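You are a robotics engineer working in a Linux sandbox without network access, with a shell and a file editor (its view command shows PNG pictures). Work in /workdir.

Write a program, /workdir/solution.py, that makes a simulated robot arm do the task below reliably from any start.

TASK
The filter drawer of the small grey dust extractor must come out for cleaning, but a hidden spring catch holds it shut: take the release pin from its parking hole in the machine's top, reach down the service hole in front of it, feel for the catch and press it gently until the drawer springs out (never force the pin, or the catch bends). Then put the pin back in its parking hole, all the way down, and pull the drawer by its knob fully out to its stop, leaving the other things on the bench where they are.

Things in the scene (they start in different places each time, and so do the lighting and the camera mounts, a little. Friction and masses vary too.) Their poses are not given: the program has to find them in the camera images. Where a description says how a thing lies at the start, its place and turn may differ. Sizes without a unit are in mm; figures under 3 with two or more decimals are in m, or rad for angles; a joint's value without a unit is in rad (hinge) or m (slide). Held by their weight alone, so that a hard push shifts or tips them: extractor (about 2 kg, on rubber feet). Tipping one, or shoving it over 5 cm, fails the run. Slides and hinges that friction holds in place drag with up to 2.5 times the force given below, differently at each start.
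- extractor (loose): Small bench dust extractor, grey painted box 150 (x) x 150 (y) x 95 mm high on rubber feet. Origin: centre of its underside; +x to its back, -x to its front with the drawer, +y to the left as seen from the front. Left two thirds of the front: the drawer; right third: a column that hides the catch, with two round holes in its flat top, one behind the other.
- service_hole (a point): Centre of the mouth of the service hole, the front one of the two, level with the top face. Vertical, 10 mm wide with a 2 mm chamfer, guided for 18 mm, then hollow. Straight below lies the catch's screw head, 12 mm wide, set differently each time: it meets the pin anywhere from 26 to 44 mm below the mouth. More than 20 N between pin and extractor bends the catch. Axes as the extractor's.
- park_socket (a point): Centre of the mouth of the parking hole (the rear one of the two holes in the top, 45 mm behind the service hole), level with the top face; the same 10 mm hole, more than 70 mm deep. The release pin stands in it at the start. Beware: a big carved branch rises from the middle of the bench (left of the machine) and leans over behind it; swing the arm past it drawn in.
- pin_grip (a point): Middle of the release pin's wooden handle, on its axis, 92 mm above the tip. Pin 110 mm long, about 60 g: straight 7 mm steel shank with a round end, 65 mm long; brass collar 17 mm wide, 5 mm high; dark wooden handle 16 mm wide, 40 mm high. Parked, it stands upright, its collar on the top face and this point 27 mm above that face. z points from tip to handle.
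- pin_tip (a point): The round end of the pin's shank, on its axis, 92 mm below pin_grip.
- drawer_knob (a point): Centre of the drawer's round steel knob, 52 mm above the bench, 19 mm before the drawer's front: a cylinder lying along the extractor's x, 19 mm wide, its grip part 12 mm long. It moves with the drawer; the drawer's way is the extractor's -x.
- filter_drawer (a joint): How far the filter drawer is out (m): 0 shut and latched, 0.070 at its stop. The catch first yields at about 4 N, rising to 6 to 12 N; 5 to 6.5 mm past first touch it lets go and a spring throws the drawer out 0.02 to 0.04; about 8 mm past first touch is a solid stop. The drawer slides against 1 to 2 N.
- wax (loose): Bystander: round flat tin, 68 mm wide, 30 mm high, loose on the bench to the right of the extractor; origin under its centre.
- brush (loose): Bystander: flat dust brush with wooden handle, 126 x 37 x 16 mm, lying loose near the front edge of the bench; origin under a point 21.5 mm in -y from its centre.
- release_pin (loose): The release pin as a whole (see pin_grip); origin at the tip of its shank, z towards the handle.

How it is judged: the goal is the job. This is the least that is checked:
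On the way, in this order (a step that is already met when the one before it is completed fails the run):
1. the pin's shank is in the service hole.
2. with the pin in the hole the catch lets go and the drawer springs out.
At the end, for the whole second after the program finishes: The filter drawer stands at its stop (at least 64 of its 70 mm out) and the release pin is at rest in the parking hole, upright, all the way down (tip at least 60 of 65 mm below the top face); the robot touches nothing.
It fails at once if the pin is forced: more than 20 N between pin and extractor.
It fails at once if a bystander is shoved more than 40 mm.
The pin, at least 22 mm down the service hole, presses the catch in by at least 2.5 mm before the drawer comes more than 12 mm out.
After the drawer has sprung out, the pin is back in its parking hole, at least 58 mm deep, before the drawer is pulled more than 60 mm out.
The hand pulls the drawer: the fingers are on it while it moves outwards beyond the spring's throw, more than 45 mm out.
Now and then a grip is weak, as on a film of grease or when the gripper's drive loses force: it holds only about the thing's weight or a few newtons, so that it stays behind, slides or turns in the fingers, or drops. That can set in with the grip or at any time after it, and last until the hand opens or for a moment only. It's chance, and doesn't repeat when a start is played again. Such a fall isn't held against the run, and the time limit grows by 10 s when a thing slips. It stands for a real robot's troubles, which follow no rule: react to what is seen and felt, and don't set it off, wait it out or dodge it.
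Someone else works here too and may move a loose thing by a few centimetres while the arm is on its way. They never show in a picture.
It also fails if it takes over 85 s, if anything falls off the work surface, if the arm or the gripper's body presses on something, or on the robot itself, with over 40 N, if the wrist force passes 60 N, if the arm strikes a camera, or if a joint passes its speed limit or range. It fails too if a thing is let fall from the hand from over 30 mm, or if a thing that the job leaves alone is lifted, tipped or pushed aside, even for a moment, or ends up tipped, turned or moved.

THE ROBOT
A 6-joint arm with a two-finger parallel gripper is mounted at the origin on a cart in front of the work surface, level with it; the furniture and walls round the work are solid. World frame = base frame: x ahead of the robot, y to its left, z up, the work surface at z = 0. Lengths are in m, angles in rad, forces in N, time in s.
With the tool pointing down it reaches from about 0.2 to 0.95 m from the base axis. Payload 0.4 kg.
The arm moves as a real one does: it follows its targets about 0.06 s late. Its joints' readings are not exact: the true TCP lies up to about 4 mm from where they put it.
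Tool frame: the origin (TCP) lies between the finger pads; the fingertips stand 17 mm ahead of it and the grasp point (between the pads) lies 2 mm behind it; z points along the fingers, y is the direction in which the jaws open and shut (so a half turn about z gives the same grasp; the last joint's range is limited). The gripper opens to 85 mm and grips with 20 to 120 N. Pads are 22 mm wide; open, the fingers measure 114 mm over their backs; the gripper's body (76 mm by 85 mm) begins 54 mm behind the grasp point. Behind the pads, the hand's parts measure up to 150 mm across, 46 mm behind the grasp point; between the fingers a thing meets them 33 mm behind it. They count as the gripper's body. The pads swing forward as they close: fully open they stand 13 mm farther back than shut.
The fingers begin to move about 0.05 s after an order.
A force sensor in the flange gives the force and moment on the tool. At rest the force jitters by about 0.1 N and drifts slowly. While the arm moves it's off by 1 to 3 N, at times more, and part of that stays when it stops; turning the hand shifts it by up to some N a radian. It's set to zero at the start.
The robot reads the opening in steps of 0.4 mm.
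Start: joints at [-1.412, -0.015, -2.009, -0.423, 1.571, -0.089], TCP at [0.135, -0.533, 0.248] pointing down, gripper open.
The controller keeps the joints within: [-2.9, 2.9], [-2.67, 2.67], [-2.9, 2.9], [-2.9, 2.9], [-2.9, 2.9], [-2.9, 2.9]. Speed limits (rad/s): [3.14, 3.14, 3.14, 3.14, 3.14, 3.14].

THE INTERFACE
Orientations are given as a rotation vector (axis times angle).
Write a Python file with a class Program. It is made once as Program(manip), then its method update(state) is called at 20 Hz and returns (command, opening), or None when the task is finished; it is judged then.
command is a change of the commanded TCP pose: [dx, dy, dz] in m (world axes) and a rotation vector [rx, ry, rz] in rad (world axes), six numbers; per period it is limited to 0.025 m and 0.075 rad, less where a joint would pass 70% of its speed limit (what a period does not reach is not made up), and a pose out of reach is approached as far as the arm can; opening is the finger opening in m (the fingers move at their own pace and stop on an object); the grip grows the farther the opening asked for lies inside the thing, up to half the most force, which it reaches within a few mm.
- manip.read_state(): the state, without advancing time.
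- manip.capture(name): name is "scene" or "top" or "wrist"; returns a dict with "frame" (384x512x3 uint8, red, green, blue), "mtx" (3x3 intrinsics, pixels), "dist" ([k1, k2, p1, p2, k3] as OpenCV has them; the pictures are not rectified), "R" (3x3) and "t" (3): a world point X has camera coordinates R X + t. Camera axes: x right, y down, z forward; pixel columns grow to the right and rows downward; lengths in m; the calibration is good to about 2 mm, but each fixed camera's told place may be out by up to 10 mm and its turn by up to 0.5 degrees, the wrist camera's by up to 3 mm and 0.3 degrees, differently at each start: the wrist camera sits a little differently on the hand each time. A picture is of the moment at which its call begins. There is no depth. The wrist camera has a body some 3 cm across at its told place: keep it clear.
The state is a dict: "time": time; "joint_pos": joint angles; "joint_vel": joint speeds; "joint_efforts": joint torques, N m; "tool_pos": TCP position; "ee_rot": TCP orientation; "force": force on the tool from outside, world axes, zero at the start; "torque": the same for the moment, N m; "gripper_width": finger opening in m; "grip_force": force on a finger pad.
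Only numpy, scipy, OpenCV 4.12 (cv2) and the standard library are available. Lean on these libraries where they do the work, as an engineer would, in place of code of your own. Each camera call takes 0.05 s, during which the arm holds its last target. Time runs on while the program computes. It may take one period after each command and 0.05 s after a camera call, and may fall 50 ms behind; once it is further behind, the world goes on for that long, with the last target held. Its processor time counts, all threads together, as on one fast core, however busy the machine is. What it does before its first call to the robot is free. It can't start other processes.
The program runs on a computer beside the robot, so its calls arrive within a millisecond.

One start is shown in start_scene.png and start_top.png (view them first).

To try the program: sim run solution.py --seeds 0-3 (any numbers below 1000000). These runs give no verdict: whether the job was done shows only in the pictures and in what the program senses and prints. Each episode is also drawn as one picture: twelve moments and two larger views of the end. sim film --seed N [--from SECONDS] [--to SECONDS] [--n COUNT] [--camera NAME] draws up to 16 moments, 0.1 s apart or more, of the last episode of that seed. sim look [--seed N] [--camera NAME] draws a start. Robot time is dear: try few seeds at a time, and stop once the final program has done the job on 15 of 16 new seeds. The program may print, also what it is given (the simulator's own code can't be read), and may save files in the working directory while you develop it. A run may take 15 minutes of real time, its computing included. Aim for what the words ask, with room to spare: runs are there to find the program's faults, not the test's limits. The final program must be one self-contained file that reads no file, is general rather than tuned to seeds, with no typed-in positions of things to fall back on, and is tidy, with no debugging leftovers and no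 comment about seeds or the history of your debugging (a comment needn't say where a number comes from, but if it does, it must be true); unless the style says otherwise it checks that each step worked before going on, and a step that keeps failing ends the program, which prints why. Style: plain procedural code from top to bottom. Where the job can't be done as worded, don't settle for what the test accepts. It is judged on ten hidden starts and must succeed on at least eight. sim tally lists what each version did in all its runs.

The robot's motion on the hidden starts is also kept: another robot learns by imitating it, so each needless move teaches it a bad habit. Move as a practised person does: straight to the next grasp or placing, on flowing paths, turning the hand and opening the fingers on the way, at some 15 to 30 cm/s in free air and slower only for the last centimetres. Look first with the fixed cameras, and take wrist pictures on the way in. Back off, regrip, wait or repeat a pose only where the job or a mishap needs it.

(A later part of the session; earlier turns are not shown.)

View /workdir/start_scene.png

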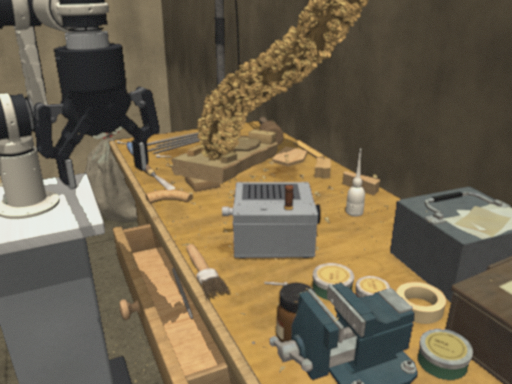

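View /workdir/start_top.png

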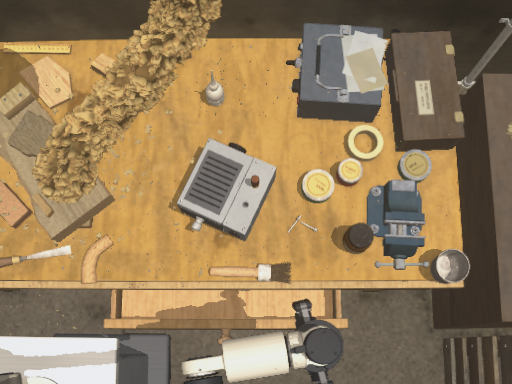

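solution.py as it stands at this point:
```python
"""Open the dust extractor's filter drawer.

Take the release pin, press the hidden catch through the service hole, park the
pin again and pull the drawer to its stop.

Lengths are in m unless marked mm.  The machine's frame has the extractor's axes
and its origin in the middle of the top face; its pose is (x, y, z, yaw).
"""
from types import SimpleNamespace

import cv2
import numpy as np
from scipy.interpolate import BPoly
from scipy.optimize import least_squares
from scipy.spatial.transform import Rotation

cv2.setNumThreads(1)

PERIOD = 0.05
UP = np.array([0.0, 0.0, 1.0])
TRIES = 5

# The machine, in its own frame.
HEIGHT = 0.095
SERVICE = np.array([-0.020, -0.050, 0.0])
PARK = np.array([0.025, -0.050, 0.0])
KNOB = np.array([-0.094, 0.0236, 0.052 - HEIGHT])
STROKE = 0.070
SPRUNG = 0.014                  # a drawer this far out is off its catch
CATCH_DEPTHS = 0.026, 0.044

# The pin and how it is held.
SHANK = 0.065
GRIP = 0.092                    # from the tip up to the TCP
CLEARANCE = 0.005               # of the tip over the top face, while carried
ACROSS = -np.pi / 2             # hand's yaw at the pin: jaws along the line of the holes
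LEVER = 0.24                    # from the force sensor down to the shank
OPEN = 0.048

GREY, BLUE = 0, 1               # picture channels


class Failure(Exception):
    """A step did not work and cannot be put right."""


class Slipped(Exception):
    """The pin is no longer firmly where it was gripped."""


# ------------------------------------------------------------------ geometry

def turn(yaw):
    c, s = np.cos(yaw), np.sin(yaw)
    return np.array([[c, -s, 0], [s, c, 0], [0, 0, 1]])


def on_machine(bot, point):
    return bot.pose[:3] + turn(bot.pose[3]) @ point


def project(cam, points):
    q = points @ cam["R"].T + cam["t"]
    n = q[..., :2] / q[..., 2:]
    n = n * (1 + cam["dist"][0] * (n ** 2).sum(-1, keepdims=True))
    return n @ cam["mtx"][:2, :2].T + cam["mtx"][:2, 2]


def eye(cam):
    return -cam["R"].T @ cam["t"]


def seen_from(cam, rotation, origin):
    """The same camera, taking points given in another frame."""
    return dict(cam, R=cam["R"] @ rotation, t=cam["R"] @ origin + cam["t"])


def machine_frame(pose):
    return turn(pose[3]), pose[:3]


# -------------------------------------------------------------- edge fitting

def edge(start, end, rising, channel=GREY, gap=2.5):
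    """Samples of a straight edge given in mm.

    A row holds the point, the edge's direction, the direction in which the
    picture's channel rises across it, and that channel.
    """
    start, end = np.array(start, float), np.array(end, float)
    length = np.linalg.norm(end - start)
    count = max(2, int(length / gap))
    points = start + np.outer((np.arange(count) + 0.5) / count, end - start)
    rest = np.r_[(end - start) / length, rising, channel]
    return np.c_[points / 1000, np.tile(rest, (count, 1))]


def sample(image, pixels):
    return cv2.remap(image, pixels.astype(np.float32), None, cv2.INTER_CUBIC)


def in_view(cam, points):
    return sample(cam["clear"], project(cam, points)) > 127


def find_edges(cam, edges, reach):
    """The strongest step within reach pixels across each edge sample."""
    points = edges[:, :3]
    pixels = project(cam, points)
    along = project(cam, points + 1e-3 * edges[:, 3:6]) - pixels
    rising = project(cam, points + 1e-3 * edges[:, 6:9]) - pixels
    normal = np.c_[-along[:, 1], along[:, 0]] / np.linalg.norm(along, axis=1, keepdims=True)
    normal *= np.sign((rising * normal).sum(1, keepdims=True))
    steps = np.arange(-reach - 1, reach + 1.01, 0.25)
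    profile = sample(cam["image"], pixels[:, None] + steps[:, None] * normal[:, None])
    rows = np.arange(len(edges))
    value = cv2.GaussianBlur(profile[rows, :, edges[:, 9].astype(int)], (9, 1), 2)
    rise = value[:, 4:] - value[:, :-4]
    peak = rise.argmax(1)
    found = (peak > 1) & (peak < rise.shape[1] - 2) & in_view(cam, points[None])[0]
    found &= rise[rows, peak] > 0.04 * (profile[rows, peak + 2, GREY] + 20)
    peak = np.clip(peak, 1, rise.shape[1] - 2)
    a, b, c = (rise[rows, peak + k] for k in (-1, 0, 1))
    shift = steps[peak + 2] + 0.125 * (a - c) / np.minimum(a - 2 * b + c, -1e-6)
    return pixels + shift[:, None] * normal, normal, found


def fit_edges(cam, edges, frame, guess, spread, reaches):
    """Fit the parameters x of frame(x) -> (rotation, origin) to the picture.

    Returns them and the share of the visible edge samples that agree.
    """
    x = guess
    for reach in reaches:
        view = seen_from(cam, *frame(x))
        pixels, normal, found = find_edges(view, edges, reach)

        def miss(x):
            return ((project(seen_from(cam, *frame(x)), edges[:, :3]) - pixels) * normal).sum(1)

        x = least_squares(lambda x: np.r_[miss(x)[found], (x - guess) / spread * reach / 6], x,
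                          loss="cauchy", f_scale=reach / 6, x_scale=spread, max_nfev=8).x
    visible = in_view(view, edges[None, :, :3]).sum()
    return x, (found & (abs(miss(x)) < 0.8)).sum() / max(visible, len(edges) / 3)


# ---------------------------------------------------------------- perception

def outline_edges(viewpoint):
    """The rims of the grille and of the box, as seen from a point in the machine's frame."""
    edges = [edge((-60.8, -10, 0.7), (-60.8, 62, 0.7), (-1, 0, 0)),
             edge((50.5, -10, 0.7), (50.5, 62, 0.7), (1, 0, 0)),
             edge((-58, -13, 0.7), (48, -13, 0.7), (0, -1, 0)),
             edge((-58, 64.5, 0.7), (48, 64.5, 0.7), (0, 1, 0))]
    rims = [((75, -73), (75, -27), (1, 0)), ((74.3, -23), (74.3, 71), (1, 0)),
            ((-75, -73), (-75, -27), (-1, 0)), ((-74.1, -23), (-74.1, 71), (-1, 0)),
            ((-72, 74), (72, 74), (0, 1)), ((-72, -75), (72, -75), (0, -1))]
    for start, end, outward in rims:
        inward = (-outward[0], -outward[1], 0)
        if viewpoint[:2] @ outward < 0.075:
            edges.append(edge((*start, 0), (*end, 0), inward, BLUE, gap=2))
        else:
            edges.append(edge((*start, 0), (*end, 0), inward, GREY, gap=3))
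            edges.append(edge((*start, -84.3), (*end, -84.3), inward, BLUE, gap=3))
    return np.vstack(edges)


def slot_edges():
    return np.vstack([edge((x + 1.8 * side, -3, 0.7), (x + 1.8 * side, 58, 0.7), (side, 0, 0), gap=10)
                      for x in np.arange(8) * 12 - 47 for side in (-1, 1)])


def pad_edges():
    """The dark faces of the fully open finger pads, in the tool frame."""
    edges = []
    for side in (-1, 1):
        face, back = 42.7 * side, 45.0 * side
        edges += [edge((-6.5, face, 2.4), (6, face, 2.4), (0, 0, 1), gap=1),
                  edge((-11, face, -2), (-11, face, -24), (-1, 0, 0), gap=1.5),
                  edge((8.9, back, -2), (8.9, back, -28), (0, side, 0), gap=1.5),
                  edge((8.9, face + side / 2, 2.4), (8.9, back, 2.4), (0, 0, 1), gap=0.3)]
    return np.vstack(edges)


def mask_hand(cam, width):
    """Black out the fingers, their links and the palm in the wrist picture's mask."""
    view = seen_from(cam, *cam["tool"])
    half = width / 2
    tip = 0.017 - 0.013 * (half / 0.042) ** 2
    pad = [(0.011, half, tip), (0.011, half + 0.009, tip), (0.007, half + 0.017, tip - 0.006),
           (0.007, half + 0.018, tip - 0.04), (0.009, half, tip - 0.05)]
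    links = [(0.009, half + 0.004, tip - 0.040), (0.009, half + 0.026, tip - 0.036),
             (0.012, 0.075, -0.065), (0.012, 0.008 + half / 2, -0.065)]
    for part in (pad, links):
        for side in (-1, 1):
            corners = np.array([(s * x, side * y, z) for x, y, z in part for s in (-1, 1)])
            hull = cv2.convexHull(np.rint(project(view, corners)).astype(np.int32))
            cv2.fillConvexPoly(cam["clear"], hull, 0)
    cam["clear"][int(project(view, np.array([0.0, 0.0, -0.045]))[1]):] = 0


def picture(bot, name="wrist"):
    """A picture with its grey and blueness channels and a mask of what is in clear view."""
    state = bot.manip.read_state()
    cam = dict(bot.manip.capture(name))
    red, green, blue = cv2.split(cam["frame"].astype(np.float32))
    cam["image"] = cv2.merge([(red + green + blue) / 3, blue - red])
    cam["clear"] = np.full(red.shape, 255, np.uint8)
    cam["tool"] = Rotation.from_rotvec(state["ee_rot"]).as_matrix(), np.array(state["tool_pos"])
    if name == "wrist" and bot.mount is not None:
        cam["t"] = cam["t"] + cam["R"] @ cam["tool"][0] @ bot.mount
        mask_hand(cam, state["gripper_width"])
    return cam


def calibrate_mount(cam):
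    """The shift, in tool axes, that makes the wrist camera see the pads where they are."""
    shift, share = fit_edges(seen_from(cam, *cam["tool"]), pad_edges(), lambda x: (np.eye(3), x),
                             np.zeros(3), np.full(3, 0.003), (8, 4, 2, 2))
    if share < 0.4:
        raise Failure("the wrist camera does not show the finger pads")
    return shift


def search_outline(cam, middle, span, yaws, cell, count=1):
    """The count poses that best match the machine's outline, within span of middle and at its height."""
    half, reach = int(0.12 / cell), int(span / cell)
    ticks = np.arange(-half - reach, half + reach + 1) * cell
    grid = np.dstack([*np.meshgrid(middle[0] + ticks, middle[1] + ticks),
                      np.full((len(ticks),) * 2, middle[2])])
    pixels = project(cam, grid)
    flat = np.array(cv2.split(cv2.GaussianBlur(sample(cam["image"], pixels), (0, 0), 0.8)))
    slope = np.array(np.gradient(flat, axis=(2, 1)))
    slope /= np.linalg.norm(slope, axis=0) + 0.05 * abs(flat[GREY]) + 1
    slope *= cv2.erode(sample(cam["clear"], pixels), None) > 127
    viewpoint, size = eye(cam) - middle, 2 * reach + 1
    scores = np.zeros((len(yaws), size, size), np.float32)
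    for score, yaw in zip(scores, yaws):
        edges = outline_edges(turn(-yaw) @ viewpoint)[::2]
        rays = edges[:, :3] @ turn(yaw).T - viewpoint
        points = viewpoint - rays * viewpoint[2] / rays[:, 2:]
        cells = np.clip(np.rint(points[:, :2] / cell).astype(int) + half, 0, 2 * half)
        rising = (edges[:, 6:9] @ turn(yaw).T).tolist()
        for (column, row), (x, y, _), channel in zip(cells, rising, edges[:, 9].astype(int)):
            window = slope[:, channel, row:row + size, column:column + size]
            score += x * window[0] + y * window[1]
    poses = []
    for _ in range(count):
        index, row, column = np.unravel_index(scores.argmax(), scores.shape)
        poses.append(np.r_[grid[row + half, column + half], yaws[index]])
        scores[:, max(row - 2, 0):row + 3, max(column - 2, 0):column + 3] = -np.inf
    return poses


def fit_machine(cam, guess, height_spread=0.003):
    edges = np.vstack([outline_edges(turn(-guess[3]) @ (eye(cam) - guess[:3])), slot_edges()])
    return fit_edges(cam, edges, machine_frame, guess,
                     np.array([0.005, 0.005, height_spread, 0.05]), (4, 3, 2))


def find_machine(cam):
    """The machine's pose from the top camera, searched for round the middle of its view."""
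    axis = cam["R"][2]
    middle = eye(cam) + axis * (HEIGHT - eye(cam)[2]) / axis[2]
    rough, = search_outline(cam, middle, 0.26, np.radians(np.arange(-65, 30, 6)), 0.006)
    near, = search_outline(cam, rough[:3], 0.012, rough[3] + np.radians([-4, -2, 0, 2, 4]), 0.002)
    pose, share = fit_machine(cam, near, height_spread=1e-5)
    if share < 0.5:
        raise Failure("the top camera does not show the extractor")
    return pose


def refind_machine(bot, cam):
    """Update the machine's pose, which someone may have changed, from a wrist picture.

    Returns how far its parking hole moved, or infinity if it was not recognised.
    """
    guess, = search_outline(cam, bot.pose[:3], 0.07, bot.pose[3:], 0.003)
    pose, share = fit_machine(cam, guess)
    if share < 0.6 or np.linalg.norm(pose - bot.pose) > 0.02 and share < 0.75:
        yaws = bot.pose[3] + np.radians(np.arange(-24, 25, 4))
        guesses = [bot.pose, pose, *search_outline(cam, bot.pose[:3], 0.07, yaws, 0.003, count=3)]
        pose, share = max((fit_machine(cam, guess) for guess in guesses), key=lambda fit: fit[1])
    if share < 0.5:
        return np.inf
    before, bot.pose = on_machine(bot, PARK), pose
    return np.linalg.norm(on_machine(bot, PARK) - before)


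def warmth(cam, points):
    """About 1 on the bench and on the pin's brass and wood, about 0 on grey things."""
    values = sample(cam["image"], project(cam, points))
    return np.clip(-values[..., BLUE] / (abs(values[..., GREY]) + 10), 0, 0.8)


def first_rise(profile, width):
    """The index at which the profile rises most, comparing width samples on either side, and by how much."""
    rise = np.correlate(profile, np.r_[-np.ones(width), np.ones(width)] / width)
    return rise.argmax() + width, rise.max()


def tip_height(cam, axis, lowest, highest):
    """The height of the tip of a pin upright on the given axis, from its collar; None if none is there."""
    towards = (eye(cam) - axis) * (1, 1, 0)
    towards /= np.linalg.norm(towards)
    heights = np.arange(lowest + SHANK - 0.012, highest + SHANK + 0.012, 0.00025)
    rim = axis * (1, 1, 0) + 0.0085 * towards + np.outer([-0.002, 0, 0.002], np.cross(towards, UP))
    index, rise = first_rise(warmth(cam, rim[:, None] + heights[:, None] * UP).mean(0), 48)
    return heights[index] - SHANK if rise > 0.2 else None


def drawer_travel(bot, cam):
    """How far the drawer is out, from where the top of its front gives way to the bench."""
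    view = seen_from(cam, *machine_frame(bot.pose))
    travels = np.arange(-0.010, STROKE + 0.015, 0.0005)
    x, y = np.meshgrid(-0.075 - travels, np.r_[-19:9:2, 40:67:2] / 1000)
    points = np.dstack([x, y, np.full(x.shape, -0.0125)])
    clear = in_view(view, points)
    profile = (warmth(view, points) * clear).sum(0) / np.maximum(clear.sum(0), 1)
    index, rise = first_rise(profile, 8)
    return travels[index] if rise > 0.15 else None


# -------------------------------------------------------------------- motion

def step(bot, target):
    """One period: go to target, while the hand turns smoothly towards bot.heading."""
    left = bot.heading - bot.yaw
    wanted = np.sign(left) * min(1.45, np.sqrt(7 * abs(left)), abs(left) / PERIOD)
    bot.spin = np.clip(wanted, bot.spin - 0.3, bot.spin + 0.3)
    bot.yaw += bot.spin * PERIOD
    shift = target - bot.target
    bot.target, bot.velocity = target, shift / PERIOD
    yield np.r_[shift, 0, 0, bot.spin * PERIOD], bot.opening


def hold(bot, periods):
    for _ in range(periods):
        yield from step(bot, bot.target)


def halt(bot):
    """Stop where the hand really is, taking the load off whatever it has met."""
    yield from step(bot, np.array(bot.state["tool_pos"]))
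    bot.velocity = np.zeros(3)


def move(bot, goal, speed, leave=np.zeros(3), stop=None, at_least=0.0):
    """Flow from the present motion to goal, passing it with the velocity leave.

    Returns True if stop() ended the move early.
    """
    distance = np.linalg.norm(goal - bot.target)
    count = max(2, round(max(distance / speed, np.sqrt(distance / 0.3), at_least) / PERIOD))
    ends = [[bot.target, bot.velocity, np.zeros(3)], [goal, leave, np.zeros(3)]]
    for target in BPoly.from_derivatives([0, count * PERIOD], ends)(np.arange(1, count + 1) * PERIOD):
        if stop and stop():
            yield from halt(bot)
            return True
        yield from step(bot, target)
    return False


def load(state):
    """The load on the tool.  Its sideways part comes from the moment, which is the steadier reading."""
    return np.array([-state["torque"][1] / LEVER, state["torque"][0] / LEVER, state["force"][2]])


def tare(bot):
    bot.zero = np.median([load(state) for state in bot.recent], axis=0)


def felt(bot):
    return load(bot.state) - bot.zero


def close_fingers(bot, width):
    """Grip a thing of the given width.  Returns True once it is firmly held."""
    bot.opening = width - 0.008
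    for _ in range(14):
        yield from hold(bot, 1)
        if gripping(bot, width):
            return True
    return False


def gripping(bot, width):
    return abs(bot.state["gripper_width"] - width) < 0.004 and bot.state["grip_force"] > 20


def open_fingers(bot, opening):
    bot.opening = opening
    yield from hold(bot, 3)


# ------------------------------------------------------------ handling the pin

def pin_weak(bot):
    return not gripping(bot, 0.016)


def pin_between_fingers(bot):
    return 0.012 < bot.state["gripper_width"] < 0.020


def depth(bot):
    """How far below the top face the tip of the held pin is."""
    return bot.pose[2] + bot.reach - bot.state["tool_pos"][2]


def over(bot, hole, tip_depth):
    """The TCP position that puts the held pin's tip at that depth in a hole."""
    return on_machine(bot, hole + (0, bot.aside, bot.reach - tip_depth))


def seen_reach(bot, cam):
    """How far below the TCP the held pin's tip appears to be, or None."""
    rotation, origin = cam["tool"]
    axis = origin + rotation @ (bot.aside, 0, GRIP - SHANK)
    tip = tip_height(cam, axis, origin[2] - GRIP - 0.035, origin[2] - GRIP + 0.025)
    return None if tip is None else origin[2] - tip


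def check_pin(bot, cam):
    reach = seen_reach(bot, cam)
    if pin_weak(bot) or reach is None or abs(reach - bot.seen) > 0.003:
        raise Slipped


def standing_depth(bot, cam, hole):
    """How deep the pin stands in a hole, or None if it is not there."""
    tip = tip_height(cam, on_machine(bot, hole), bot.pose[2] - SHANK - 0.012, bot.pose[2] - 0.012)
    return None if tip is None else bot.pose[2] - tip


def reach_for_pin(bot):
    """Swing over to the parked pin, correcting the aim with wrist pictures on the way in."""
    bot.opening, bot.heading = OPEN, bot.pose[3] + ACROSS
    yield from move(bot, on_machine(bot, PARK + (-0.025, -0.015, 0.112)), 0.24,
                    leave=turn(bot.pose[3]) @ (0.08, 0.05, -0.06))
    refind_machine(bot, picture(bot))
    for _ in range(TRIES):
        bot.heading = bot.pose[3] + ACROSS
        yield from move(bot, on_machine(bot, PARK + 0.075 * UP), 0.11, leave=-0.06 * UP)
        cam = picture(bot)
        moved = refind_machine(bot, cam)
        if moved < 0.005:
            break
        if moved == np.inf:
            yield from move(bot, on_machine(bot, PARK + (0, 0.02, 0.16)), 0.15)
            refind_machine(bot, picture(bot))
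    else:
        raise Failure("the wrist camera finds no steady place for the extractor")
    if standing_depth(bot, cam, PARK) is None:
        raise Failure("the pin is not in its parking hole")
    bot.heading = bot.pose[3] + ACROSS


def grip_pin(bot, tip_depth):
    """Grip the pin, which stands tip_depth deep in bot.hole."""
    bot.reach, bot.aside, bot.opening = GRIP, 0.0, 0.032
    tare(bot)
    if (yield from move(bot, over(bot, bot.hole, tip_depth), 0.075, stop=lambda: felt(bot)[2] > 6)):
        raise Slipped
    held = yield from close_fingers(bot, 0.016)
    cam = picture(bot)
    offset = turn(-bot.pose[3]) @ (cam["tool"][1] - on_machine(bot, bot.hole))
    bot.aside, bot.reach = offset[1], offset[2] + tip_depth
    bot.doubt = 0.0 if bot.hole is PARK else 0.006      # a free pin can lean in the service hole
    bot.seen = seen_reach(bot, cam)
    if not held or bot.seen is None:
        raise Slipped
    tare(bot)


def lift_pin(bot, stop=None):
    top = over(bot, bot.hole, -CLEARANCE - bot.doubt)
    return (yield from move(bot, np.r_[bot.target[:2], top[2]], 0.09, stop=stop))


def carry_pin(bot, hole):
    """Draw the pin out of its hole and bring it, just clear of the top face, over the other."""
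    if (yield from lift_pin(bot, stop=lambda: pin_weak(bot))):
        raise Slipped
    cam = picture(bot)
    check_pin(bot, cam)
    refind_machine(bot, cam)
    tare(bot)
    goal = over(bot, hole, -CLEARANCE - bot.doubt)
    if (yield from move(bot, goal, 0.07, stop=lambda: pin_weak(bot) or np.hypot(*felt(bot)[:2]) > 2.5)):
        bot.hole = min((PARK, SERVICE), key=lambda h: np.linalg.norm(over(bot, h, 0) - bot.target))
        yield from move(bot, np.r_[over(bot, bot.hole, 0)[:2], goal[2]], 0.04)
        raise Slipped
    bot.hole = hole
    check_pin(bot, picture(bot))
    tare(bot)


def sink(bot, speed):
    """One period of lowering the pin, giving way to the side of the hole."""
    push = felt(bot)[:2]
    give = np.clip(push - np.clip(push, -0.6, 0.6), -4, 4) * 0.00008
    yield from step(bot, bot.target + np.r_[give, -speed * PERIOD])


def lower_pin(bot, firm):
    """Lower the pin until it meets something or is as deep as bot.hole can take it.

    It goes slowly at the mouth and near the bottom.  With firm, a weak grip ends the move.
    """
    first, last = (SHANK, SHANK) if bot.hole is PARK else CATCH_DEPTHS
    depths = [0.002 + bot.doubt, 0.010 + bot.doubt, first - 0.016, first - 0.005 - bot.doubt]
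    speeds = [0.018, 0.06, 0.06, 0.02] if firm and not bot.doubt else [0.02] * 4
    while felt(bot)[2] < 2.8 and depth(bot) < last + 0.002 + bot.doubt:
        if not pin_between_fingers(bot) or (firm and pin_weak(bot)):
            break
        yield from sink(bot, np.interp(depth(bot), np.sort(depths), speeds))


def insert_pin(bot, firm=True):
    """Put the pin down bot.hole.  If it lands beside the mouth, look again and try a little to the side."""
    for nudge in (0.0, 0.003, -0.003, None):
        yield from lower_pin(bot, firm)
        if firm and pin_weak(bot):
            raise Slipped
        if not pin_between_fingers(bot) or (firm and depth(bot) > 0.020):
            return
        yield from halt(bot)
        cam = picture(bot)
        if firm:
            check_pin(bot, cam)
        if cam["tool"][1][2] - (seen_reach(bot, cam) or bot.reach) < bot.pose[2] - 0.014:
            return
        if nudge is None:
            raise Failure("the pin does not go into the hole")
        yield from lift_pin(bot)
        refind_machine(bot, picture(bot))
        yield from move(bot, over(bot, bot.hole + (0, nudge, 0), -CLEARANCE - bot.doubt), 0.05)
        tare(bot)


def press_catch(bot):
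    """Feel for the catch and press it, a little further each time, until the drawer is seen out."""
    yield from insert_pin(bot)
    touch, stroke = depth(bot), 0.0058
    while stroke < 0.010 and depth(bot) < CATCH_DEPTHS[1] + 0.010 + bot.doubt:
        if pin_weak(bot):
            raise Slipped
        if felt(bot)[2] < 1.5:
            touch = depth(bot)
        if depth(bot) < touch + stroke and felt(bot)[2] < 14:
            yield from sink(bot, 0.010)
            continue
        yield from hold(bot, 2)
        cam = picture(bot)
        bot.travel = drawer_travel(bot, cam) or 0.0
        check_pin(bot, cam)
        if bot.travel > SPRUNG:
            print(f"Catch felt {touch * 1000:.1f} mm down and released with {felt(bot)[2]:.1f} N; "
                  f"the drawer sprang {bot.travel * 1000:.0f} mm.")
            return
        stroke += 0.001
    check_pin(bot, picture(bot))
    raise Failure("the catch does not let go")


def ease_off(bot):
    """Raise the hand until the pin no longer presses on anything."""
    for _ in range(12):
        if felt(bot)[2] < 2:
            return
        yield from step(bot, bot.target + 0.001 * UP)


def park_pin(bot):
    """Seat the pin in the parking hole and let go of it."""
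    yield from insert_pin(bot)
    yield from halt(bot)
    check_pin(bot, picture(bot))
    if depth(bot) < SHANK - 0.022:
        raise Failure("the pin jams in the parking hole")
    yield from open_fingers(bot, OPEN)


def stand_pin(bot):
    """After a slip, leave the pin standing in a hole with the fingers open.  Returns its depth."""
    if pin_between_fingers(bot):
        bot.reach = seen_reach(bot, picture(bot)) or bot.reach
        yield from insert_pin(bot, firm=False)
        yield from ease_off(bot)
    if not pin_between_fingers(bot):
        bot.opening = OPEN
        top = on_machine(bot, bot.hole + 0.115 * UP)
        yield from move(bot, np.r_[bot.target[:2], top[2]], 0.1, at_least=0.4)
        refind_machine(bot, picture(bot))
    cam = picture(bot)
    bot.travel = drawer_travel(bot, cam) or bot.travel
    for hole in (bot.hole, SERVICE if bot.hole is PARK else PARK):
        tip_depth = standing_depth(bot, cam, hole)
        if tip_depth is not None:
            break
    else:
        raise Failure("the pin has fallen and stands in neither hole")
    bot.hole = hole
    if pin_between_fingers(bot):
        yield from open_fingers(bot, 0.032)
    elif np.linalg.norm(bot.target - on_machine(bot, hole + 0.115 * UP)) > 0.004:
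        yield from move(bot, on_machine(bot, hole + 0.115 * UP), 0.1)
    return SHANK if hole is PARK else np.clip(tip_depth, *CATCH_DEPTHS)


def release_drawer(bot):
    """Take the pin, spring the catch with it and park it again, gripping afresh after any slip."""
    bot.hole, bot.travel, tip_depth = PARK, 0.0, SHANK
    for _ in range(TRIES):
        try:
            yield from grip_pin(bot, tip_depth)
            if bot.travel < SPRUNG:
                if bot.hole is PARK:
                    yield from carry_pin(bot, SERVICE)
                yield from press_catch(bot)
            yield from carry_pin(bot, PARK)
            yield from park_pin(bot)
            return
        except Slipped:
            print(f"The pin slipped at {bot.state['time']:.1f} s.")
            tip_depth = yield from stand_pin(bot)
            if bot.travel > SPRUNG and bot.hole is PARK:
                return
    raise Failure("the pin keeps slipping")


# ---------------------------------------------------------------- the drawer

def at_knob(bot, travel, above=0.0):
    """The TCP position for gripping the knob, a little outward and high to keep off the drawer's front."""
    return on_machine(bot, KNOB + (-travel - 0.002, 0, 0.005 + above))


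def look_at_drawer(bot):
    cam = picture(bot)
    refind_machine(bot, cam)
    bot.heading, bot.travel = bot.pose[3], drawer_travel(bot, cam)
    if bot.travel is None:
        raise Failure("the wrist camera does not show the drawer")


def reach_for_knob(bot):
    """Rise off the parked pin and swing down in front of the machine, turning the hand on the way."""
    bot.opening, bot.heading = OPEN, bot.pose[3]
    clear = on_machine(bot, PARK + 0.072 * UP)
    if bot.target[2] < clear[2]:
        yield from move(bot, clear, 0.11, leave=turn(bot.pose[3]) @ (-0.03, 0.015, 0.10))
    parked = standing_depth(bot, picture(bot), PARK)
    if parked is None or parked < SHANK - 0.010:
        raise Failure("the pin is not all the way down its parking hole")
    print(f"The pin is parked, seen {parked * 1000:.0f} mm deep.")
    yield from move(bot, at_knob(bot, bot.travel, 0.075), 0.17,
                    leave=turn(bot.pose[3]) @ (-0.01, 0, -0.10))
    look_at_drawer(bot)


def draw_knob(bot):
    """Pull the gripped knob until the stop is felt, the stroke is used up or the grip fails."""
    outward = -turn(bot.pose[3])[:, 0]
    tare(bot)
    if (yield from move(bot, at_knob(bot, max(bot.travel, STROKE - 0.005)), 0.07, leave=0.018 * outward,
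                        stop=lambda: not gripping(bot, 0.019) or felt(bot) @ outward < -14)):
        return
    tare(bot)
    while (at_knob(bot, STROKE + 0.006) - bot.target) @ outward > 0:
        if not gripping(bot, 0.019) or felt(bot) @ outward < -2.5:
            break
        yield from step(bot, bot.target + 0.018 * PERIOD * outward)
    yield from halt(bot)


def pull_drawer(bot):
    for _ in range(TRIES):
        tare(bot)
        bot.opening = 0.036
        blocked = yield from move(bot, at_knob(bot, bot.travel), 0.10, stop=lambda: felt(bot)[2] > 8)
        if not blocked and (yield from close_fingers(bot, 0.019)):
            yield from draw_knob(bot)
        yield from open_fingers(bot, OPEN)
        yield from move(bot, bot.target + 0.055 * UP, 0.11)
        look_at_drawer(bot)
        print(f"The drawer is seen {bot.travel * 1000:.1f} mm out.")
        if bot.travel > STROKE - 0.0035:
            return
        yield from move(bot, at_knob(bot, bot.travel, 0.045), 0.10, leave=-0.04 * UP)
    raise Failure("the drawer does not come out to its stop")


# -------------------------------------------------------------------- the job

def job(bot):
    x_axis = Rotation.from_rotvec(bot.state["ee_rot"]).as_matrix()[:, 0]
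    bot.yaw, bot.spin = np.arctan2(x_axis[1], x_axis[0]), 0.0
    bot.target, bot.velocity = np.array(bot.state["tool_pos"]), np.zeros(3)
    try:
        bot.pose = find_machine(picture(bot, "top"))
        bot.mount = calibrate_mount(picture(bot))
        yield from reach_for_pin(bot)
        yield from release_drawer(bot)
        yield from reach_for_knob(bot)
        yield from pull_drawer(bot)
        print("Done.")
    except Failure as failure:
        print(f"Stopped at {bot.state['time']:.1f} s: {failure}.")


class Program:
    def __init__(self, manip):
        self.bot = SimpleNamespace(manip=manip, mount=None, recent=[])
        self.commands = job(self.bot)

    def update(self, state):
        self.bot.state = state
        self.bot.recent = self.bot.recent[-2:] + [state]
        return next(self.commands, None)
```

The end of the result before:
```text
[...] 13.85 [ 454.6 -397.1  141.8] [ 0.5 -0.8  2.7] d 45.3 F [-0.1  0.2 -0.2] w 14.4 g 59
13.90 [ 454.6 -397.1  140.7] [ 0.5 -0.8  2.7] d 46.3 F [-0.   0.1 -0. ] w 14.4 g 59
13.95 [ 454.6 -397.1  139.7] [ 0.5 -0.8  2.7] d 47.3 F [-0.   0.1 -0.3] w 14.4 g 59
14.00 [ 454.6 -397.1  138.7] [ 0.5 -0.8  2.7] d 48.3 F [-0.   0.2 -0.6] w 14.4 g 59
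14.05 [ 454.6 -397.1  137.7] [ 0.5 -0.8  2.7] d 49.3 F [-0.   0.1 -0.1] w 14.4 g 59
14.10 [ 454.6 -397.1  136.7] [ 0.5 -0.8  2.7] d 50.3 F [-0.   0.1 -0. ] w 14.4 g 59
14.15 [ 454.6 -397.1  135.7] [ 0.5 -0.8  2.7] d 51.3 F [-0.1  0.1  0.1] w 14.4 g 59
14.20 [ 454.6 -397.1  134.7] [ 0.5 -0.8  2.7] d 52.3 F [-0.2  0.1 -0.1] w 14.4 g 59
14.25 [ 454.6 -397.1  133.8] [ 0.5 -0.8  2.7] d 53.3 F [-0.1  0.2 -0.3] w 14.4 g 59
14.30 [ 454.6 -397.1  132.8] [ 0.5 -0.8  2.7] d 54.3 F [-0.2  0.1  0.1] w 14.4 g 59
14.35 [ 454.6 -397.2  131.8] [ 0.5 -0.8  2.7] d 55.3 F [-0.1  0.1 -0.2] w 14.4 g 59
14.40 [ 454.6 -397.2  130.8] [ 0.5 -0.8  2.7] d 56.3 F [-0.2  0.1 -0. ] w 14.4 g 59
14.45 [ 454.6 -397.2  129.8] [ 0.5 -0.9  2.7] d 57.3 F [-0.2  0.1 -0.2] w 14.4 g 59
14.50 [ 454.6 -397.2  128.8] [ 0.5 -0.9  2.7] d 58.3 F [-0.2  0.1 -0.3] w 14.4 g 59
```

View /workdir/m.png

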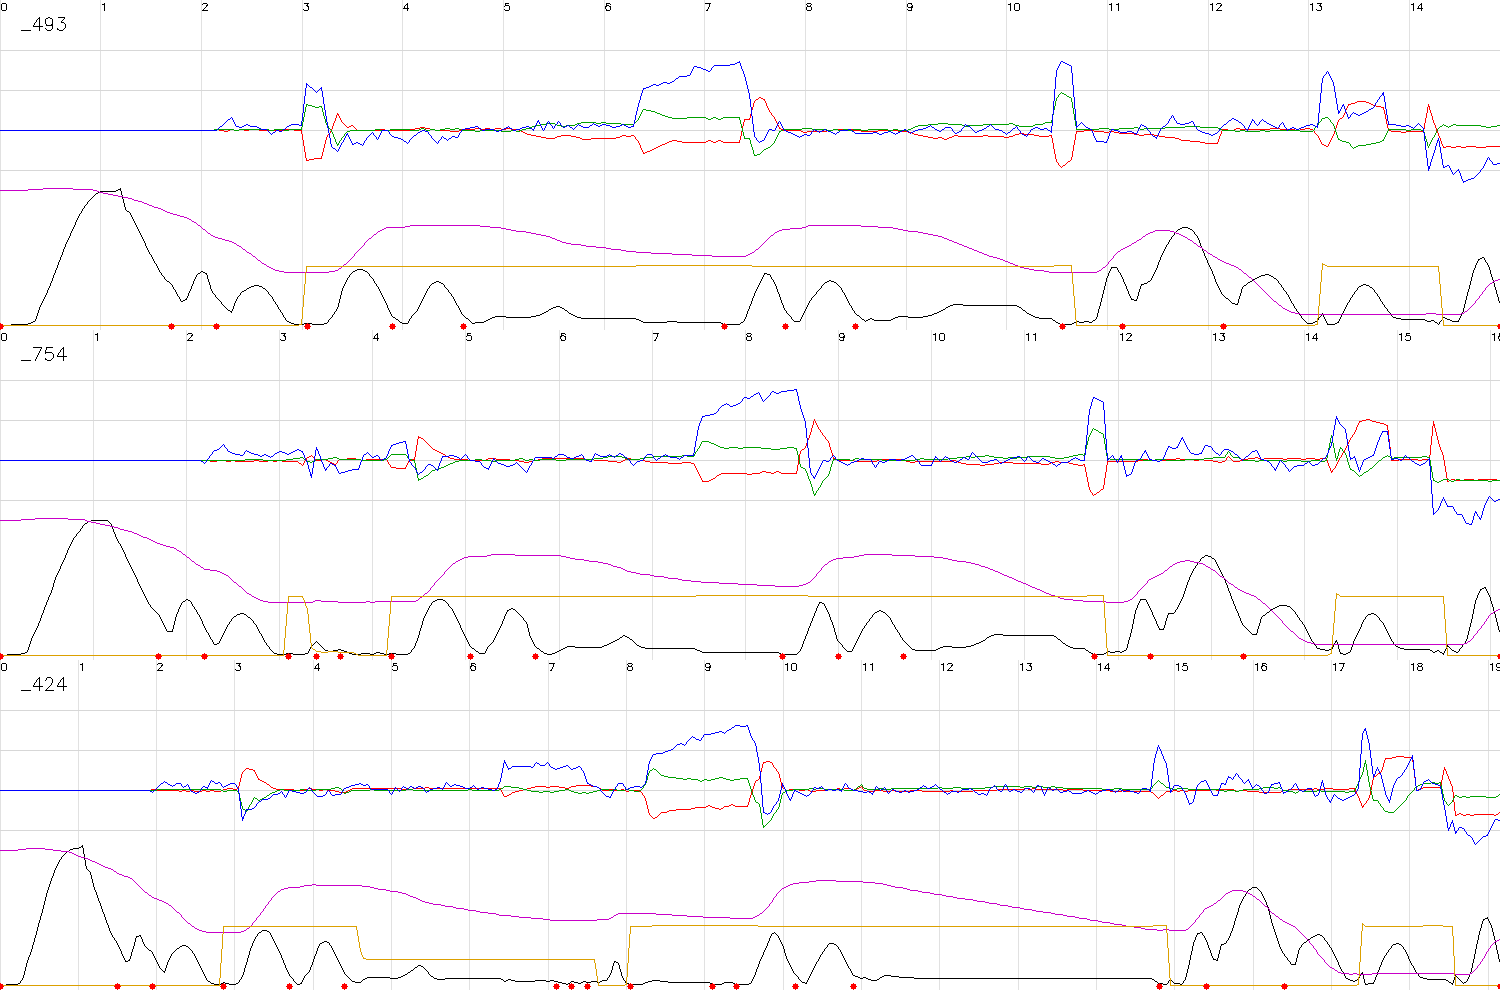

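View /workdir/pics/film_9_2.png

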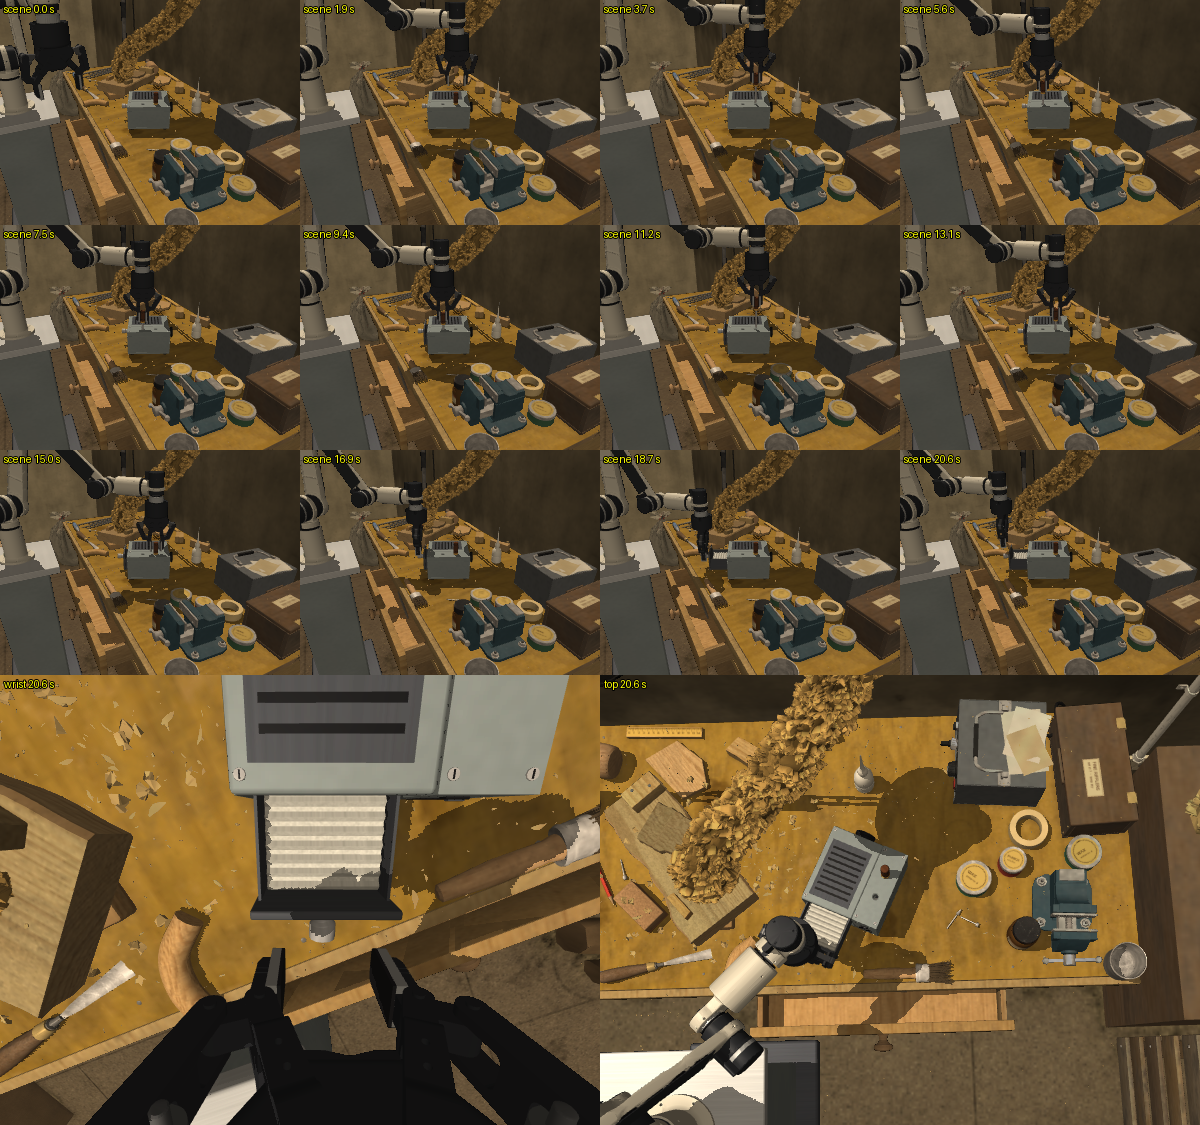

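```bash
cd /workdir; python3 - <<'E'
s=open('solution.py').read()
def rep(a,b):
    global s
    assert s.count(a)==1,a
    s=s.replace(a,b)
def func(name,nxt,new):
    global s
    a=s.index('def '+name+'(');b=s.index('def '+nxt+'(');s=s[:a]+new+'\n\n\n'+s[b:]
rep("SPRUNG = 0.014 ","SPRUNG = 0.012 ")
rep("(-0.025, -0.015, 0.112)), 0.24,","(-0.025, -0.015, 0.112)), 0.19,")
rep("""stop=lambda: felt(bot)[2] > 6)):
        raise Slipped""","""stop=lambda: felt(bot)[2] > 6)):
        yield from move(bot, bot.target + 0.03 * UP, 0.1)
        raise Slipped""")
func('lower_pin','insert_pin','''def lower_pin(bot, firm):
    """Lower the pin until it meets something or is as deep as bot.hole can take it.

    It goes slowly at the mouth and near the bottom.  Without firm the grip is known to be
    weak, and it goes slowly all the way.
    """
    first, last, slow = (SHANK, SHANK, 0.014) if bot.hole is PARK else (*CATCH_DEPTHS, 0.020)
    while felt(bot)[2] < 2.8 and depth(bot) < last + 0.002 + bot.doubt:
        if not pin_between_fingers(bot) or (firm and pin_weak(bot)):
            break
        room = min(depth(bot) - 0.001, first - 0.004 - depth(bot)) - bot.doubt
        yield from sink(bot, np.clip(slow + 4 * room, slow, 0.07 if firm else 0.025))''')
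func('press_catch','park_pin','''def press_catch(bot):
    """Feel for the catch and press it, a little further each time, until the drawer is seen out."""
    yield from insert_pin(bot)
    touch, rest, stroke = depth(bot), bot.target, 0.0058
    while stroke < 0.010 and depth(bot) < CATCH_DEPTHS[1] + 0.010 + bot.doubt and not pin_weak(bot):
        if felt(bot)[2] < 1.5:
            touch, rest = depth(bot), bot.target
        if depth(bot) < touch + stroke and felt(bot)[2] < 14:
            yield from sink(bot, 0.010)
            continue
        yield from hold(bot, 2)
        cam = picture(bot)
        bot.travel = drawer_travel(bot, cam) or 0.0
        check_pin(bot, cam)
        if bot.travel > SPRUNG:
            print(f"The catch, felt {touch * 1000:.0f} mm down, let go under {felt(bot)[2]:.1f} N.")
            yield from move(bot, rest, 0.05, leave=0.06 * UP)
            return
        stroke += 0.001
    check_pin(bot, picture(bot))
    yield from ease_off(bot)
    raise Failure("the catch does not let go")


def ease_off(bot):
    """Raise the hand until the pin no longer presses on anything."""
    for _ in range(15):
        if felt(bot)[2] < 2:
            return
        yield from sink(bot, -0.02)''')
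func('stand_pin','release_drawer','''def stand_pin(bot):
    """After a slip, leave the pin standing in a hole, the open hand round or over it.  Returns its depth."""
    yield from halt(bot)
    if pin_between_fingers(bot):
        bot.reach = seen_reach(bot, picture(bot)) or bot.reach
        yield from insert_pin(bot, firm=False)
        yield from ease_off(bot)
    if not pin_between_fingers(bot):
        yield from open_fingers(bot, OPEN)
        refind_machine(bot, picture(bot))
    cam = picture(bot)
    bot.travel = max(bot.travel, drawer_travel(bot, cam) or 0.0)
    for hole in (bot.hole, SERVICE if bot.hole is PARK else PARK):
        tip_depth = standing_depth(bot, cam, hole)
        if tip_depth is not None:
            break
    else:
        raise Failure("the pin has fallen and stands in neither hole")
    bot.hole, above = hole, on_machine(bot, hole + 0.115 * UP)
    if pin_between_fingers(bot):
        yield from open_fingers(bot, 0.032)
    if np.linalg.norm((bot.target - above)[:2]) > 0.010:
        yield from move(bot, np.r_[bot.target[:2], above[2]], 0.1)
        yield from move(bot, above, 0.1)
    return SHANK if hole is PARK else np.clip(tip_depth, *CATCH_DEPTHS)''')
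rep("""    parked = standing_depth(bot, picture(bot), PARK)
""","""    cam = picture(bot)
    parked = standing_depth(bot, cam, PARK)
    bot.travel = drawer_travel(bot, cam) or bot.travel
""")
open('solution.py','w').write(s)
E
cat solution.py dbg.py > dev.py; sim run dev.py --seeds 3-6
```

```text
seed 3: ran (16.48 s, 0.18 s of it while the program computed)
  peaks (forces smoothed over 0.04 s; joint_speed as a share of its limit): {'wrist_N': 8.38, 'joint_speed': 0.52}
  printed:
       t 1.8 refind 7.1 [ 454.78 -416.66   94.4   -17.84]
       t 2.2 refind 0.6 [ 454.96 -416.22   93.98  -17.9 ]
       t 4.0 refind 0.3 [ 454.85 -416.27   94.    -18.06]
    The catch, felt 31 mm down, let go under 7.8 N.
       t 7.7 refind 0.3 [ 454.71 -416.26   93.9   -17.61]
    The pin is parked, seen 65 mm deep.
       t 12.2 refind 1.1 [ 453.68 -415.91   94.    -17.6 ]
       t 15.0 refind 0.5 [ 453.06 -415.86   93.66  -17.31]
    The drawer is seen 70.0 mm out.
    Done.
    /workdir/data/run_1799219245_189.pkl max cpu [0.15 0.24 0.26 0.32]
seed 4: ran (16.63 s, 0.08 s of it while the program computed)
  peaks (forces smoothed over 0.04 s; joint_speed as a share of its limit): {'wrist_N': 7.64, 'joint_speed': 0.53}
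  printed:
       t 2.1 refind 10.1 [ 520.89 -387.14   92.89  -24.65]
       t 2.6 refind 0.5 [ 521.24 -386.82   92.62  -24.81]
       t 4.4 refind 0.2 [ 521.25 -386.97   92.77  -24.84]
    The catch, felt 29 mm down, let go under 8.5 N.
       t 7.9 refind 0.2 [ 520.94 -386.97   92.86  -24.73]
    The pin is parked, seen 65 mm deep.
       t 12.5 refind 0.9 [ 520.18 -386.44   92.9   -24.71]
       t 15.2 refind 0.2 [ 519.96 -386.29   92.89  -24.46]
    The drawer is seen 70.5 mm out.
    Done.
    /workdir/data/run_1799219249_567.pkl max cpu [0.14 0.17 0.29 0.3 ]
seed 5: ran (17.22 s, 0.07 s of it while the program computed)
  peaks (forces smoothed over 0.04 s; joint_speed as a share of its limit): {'wrist_N': 7.78, 'joint_speed': 0.53}
  printed:
       t 2.0 refind 2.9 [ 493.62 -428.59   93.04  -22.09]
       t 2.5 refind 0.5 [ 493.9  -428.29   93.39  -22.14]
       t 4.2 refind 0.3 [ 493.83 -428.41   93.61  -22.1 ]
    The catch, felt 43 mm down, let go under 8.0 N.
       t 8.6 refind 0.8 [ 493.65 -428.42   92.77  -22.03]
    The pin is parked, seen 64 mm deep.
       t 13.1 refind 1.2 [ 492.75 -428.71   93.43  -22.1 ]
       t 15.8 refind 0.4 [ 492.33 -428.68   93.81  -21.78]
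    The drawer is seen 70.0 mm out.
    Done.
    /workdir/data/run_1799219248_331.pkl max cpu [0.08 0.08 0.19 0.27]
seed 6: ran (16.54 s, 0.09 s of it while the program computed)
  peaks (forces smoothed over 0.04 s; joint_speed as a share of its limit): {'wrist_N': 7.88, 'joint_speed': 0.53}
  printed:
       t 1.9 refind 3.5 [ 463.95 -391.53   92.78  -20.65]
       t 2.4 refind 0.4 [ 464.2  -391.34   92.6   -20.6 ]
       t 4.1 refind 0.5 [ 464.24 -391.53   93.02  -20.69]
    The catch, felt 33 mm down, let go under 8.3 N.
       t 7.9 refind 0.4 [ 463.95 -391.41   92.65  -20.59]
    The pin is parked, seen 63 mm deep.
       t 12.4 refind 1.1 [ 462.96 -391.25   92.7   -20.63]
       t 15.1 refind 0.3 [ 462.5  -391.09   92.77  -20.37]
    The drawer is seen 70.0 mm out.
    Done.
    /workdir/data/run_1799219248_895.pkl max cpu [0.05 0.06 0.08 0.27]
seed 3 drawn, picture: /workdir/pics/film_13_3.png
seed 4 drawn, picture: /workdir/pics/film_13_4.png
seed 5 drawn, picture: /workdir/pics/film_13_5.png
seed 6 drawn, picture: /workdir/pics/film_13_6.png
4 run
```

```bash
cd /workdir; cat > fault.py <<'E'

_Q = Program
class Program(_Q):
    t0 = None; over = False
    def update(self, state):
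        b = self.bot
        live = self.t0 is not None and not self.over
        if live: state = dict(state, grip_force=58.0)
        out = super().update(state)
        if out is None: return out
        if self.t0 is None and hasattr(b, 'seen') and state['grip_force'] > 40:
            x = (turn(-b.pose[3]) @ (state['tool_pos'] - b.pose[:3]))[0] * 1e3; d = depth(b) * 1e3; out_ = b.travel > SPRUNG; vx = (turn(-b.pose[3]) @ b.velocity)[0]
            if COND: self.t0 = state['time']; live = True; print('FAULT', self.t0, x, d)
        if live:
            if out[1] > .025 or state['time'] > self.t0 + DUR: self.over = True
            else: out = out[0], WIDTH
        return out
E
mk(){ cat solution.py dbg.py > f_$1.py; sed "s/COND/$2/;s/DUR/$3/;s/WIDTH/$4/" fault.py >> f_$1.py; }
mk A "x < 12 and not out_" 9 0.0165
mk B "vx < -0.002 and d < 0" 0.3 0.0165
mk C "out_ and x > -12 and d < 0" 0.3 0.0165
mk D "out_ and d < 12 and x < -15" 0.2 0.0165
i=7; for k in A B C D; do sim run f_$k.py --seeds $i | grep -v "^[0-9] run"; i=$((i+1)); done
```

```text
seed 7: ran (20.15 s)
  peaks (forces smoothed over 0.04 s; joint_speed as a share of its limit): {'wrist_N': 9.05, 'joint_speed': 0.52}
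  printed:
       t 2.1 refind 4.0 [ 521.12 -375.43   93.88  -22.71]
       t 2.5 refind 0.6 [ 521.44 -375.22   93.44  -22.73]
       t 4.3 refind 0.1 [ 521.42 -375.16   93.41  -22.71]
    FAULT 4.7 7.924757111008263 -7.144355990046064
    The pin slipped at 5.0 s.
    The catch, felt 44 mm down, let go under 7.5 N.
       t 9.7 refind 0.2 [ 521.17 -375.19   93.4   -22.62]
    The pin is parked, seen 64 mm deep.
       t 16.0 refind 0.9 [ 520.31 -375.3    93.48  -22.67]
       t 18.7 refind 0.5 [ 519.54 -374.9    93.47  -22.19]
    The drawer is seen 70.0 mm out.
    Done.
    /workdir/data/run_1799219618_074.pkl max cpu [0.13 0.13 0.15 0.38]
seed 7 drawn, picture: /workdir/pics/film_14_7.png
seed 8: ran (20.17 s, 0.12 s of it while the program computed)
  peaks (forces smoothed over 0.04 s; joint_speed as a share of its limit): {'wrist_N': 9.08, 'joint_speed': 0.51}
  printed:
       t 1.9 refind 5.2 [ 475.46 -401.     93.08  -14.97]
       t 2.4 refind 0.5 [ 475.4  -400.66   92.78  -15.01]
       t 4.1 refind 0.5 [ 475.23 -400.71   93.25  -14.98]
    FAULT 4.1 24.72387947548041 -3.5969248834096246
    The pin slipped at 4.8 s.
       t 5.0 refind 0.1 [ 475.19 -400.79   93.15  -14.96]
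       t 7.0 refind 0.1 [ 475.2  -400.78   93.29  -14.98]
    The catch, felt 42 mm down, let go under 8.5 N.
       t 11.3 refind 0.3 [ 475.14 -400.89   93.    -14.93]
    The pin is parked, seen 65 mm deep.
       t 15.9 refind 0.8 [ 474.47 -401.38   93.02  -14.88]
       t 18.7 refind 0.7 [ 473.75 -401.41   93.57  -14.6 ]
    The drawer is seen 70.0 mm out.
    Done.
    /workdir/data/run_1799219730_111.pkl max cpu [0.11 0.33 0.35 0.4 ]
seed 8 drawn, picture: /workdir/pics/film_15_8.png
seed 9: ran (15.15 s)
  peaks (forces smoothed over 0.04 s; joint_speed as a share of its limit): {'wrist_N': 8.19, 'joint_speed': 0.5}
  printed:
       t 2.1 refind 12.1 [ 523.32 -419.36   93.23  -14.9 ]
       t 2.6 refind 0.3 [ 523.18 -419.16   93.05  -14.92]
       t 4.3 refind 1.1 [ 523.35 -419.3    94.1   -15.12]
    The catch, felt 45 mm down, let go under 8.1 N.
       t 8.8 refind 0.7 [ 522.77 -419.29   93.46  -14.79]
    FAULT 9.15 -11.50260669809895 -8.859853875103491
    The pin slipped at 9.6 s.
       t 9.8 refind 0.6 [ 523.19 -419.39   94.02  -14.96]
    The pin is parked, seen 63 mm deep.
       t 10.9 refind 1.0 [ 522.75 -418.57   93.68  -14.54]
       t 13.7 refind 0.9 [ 521.95 -418.71   94.13  -14.45]
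    The drawer is seen 70.0 mm out.
    Done.
    /workdir/data/run_1799219811_545.pkl max cpu [0.07 0.08 0.08 0.18]
seed 9 drawn, picture: /workdir/pics/film_16_9.png
seed 10: ran (20.5 s)
  peaks (forces smoothed over 0.04 s; joint_speed as a share of its limit): {'wrist_N': 7.48, 'joint_speed': 0.53}
  printed:
       t 1.9 refind 4.1 [ 494.02 -436.68   92.89  -23.82]
       t 2.4 refind 0.3 [ 494.21 -436.58   93.17  -23.84]
       t 4.2 refind 0.1 [ 494.19 -436.57   93.24  -23.78]
    The catch, felt 37 mm down, let go under 8.3 N.
    FAULT 8.0 -20.302799175424067 8.775937687537038
    The pin slipped at 8.2 s.
       t 8.6 refind 0.3 [ 494.04 -436.59   93.    -23.83]
       t 10.2 refind 0.3 [ 493.86 -436.37   93.03  -23.9 ]
    The pin is parked, seen 63 mm deep.
       t 16.4 refind 1.1 [ 492.95 -436.09   93.62  -23.93]
       t 19.1 refind 0.3 [ 492.46 -435.95   93.54  -23.7 ]
    The drawer is seen 70.5 mm out.
    Done.
    /workdir/data/run_1799219885_255.pkl max cpu [0.06 0.08 0.08 0.19]
seed 10 drawn, picture: /workdir/pics/film_17_10.png
```

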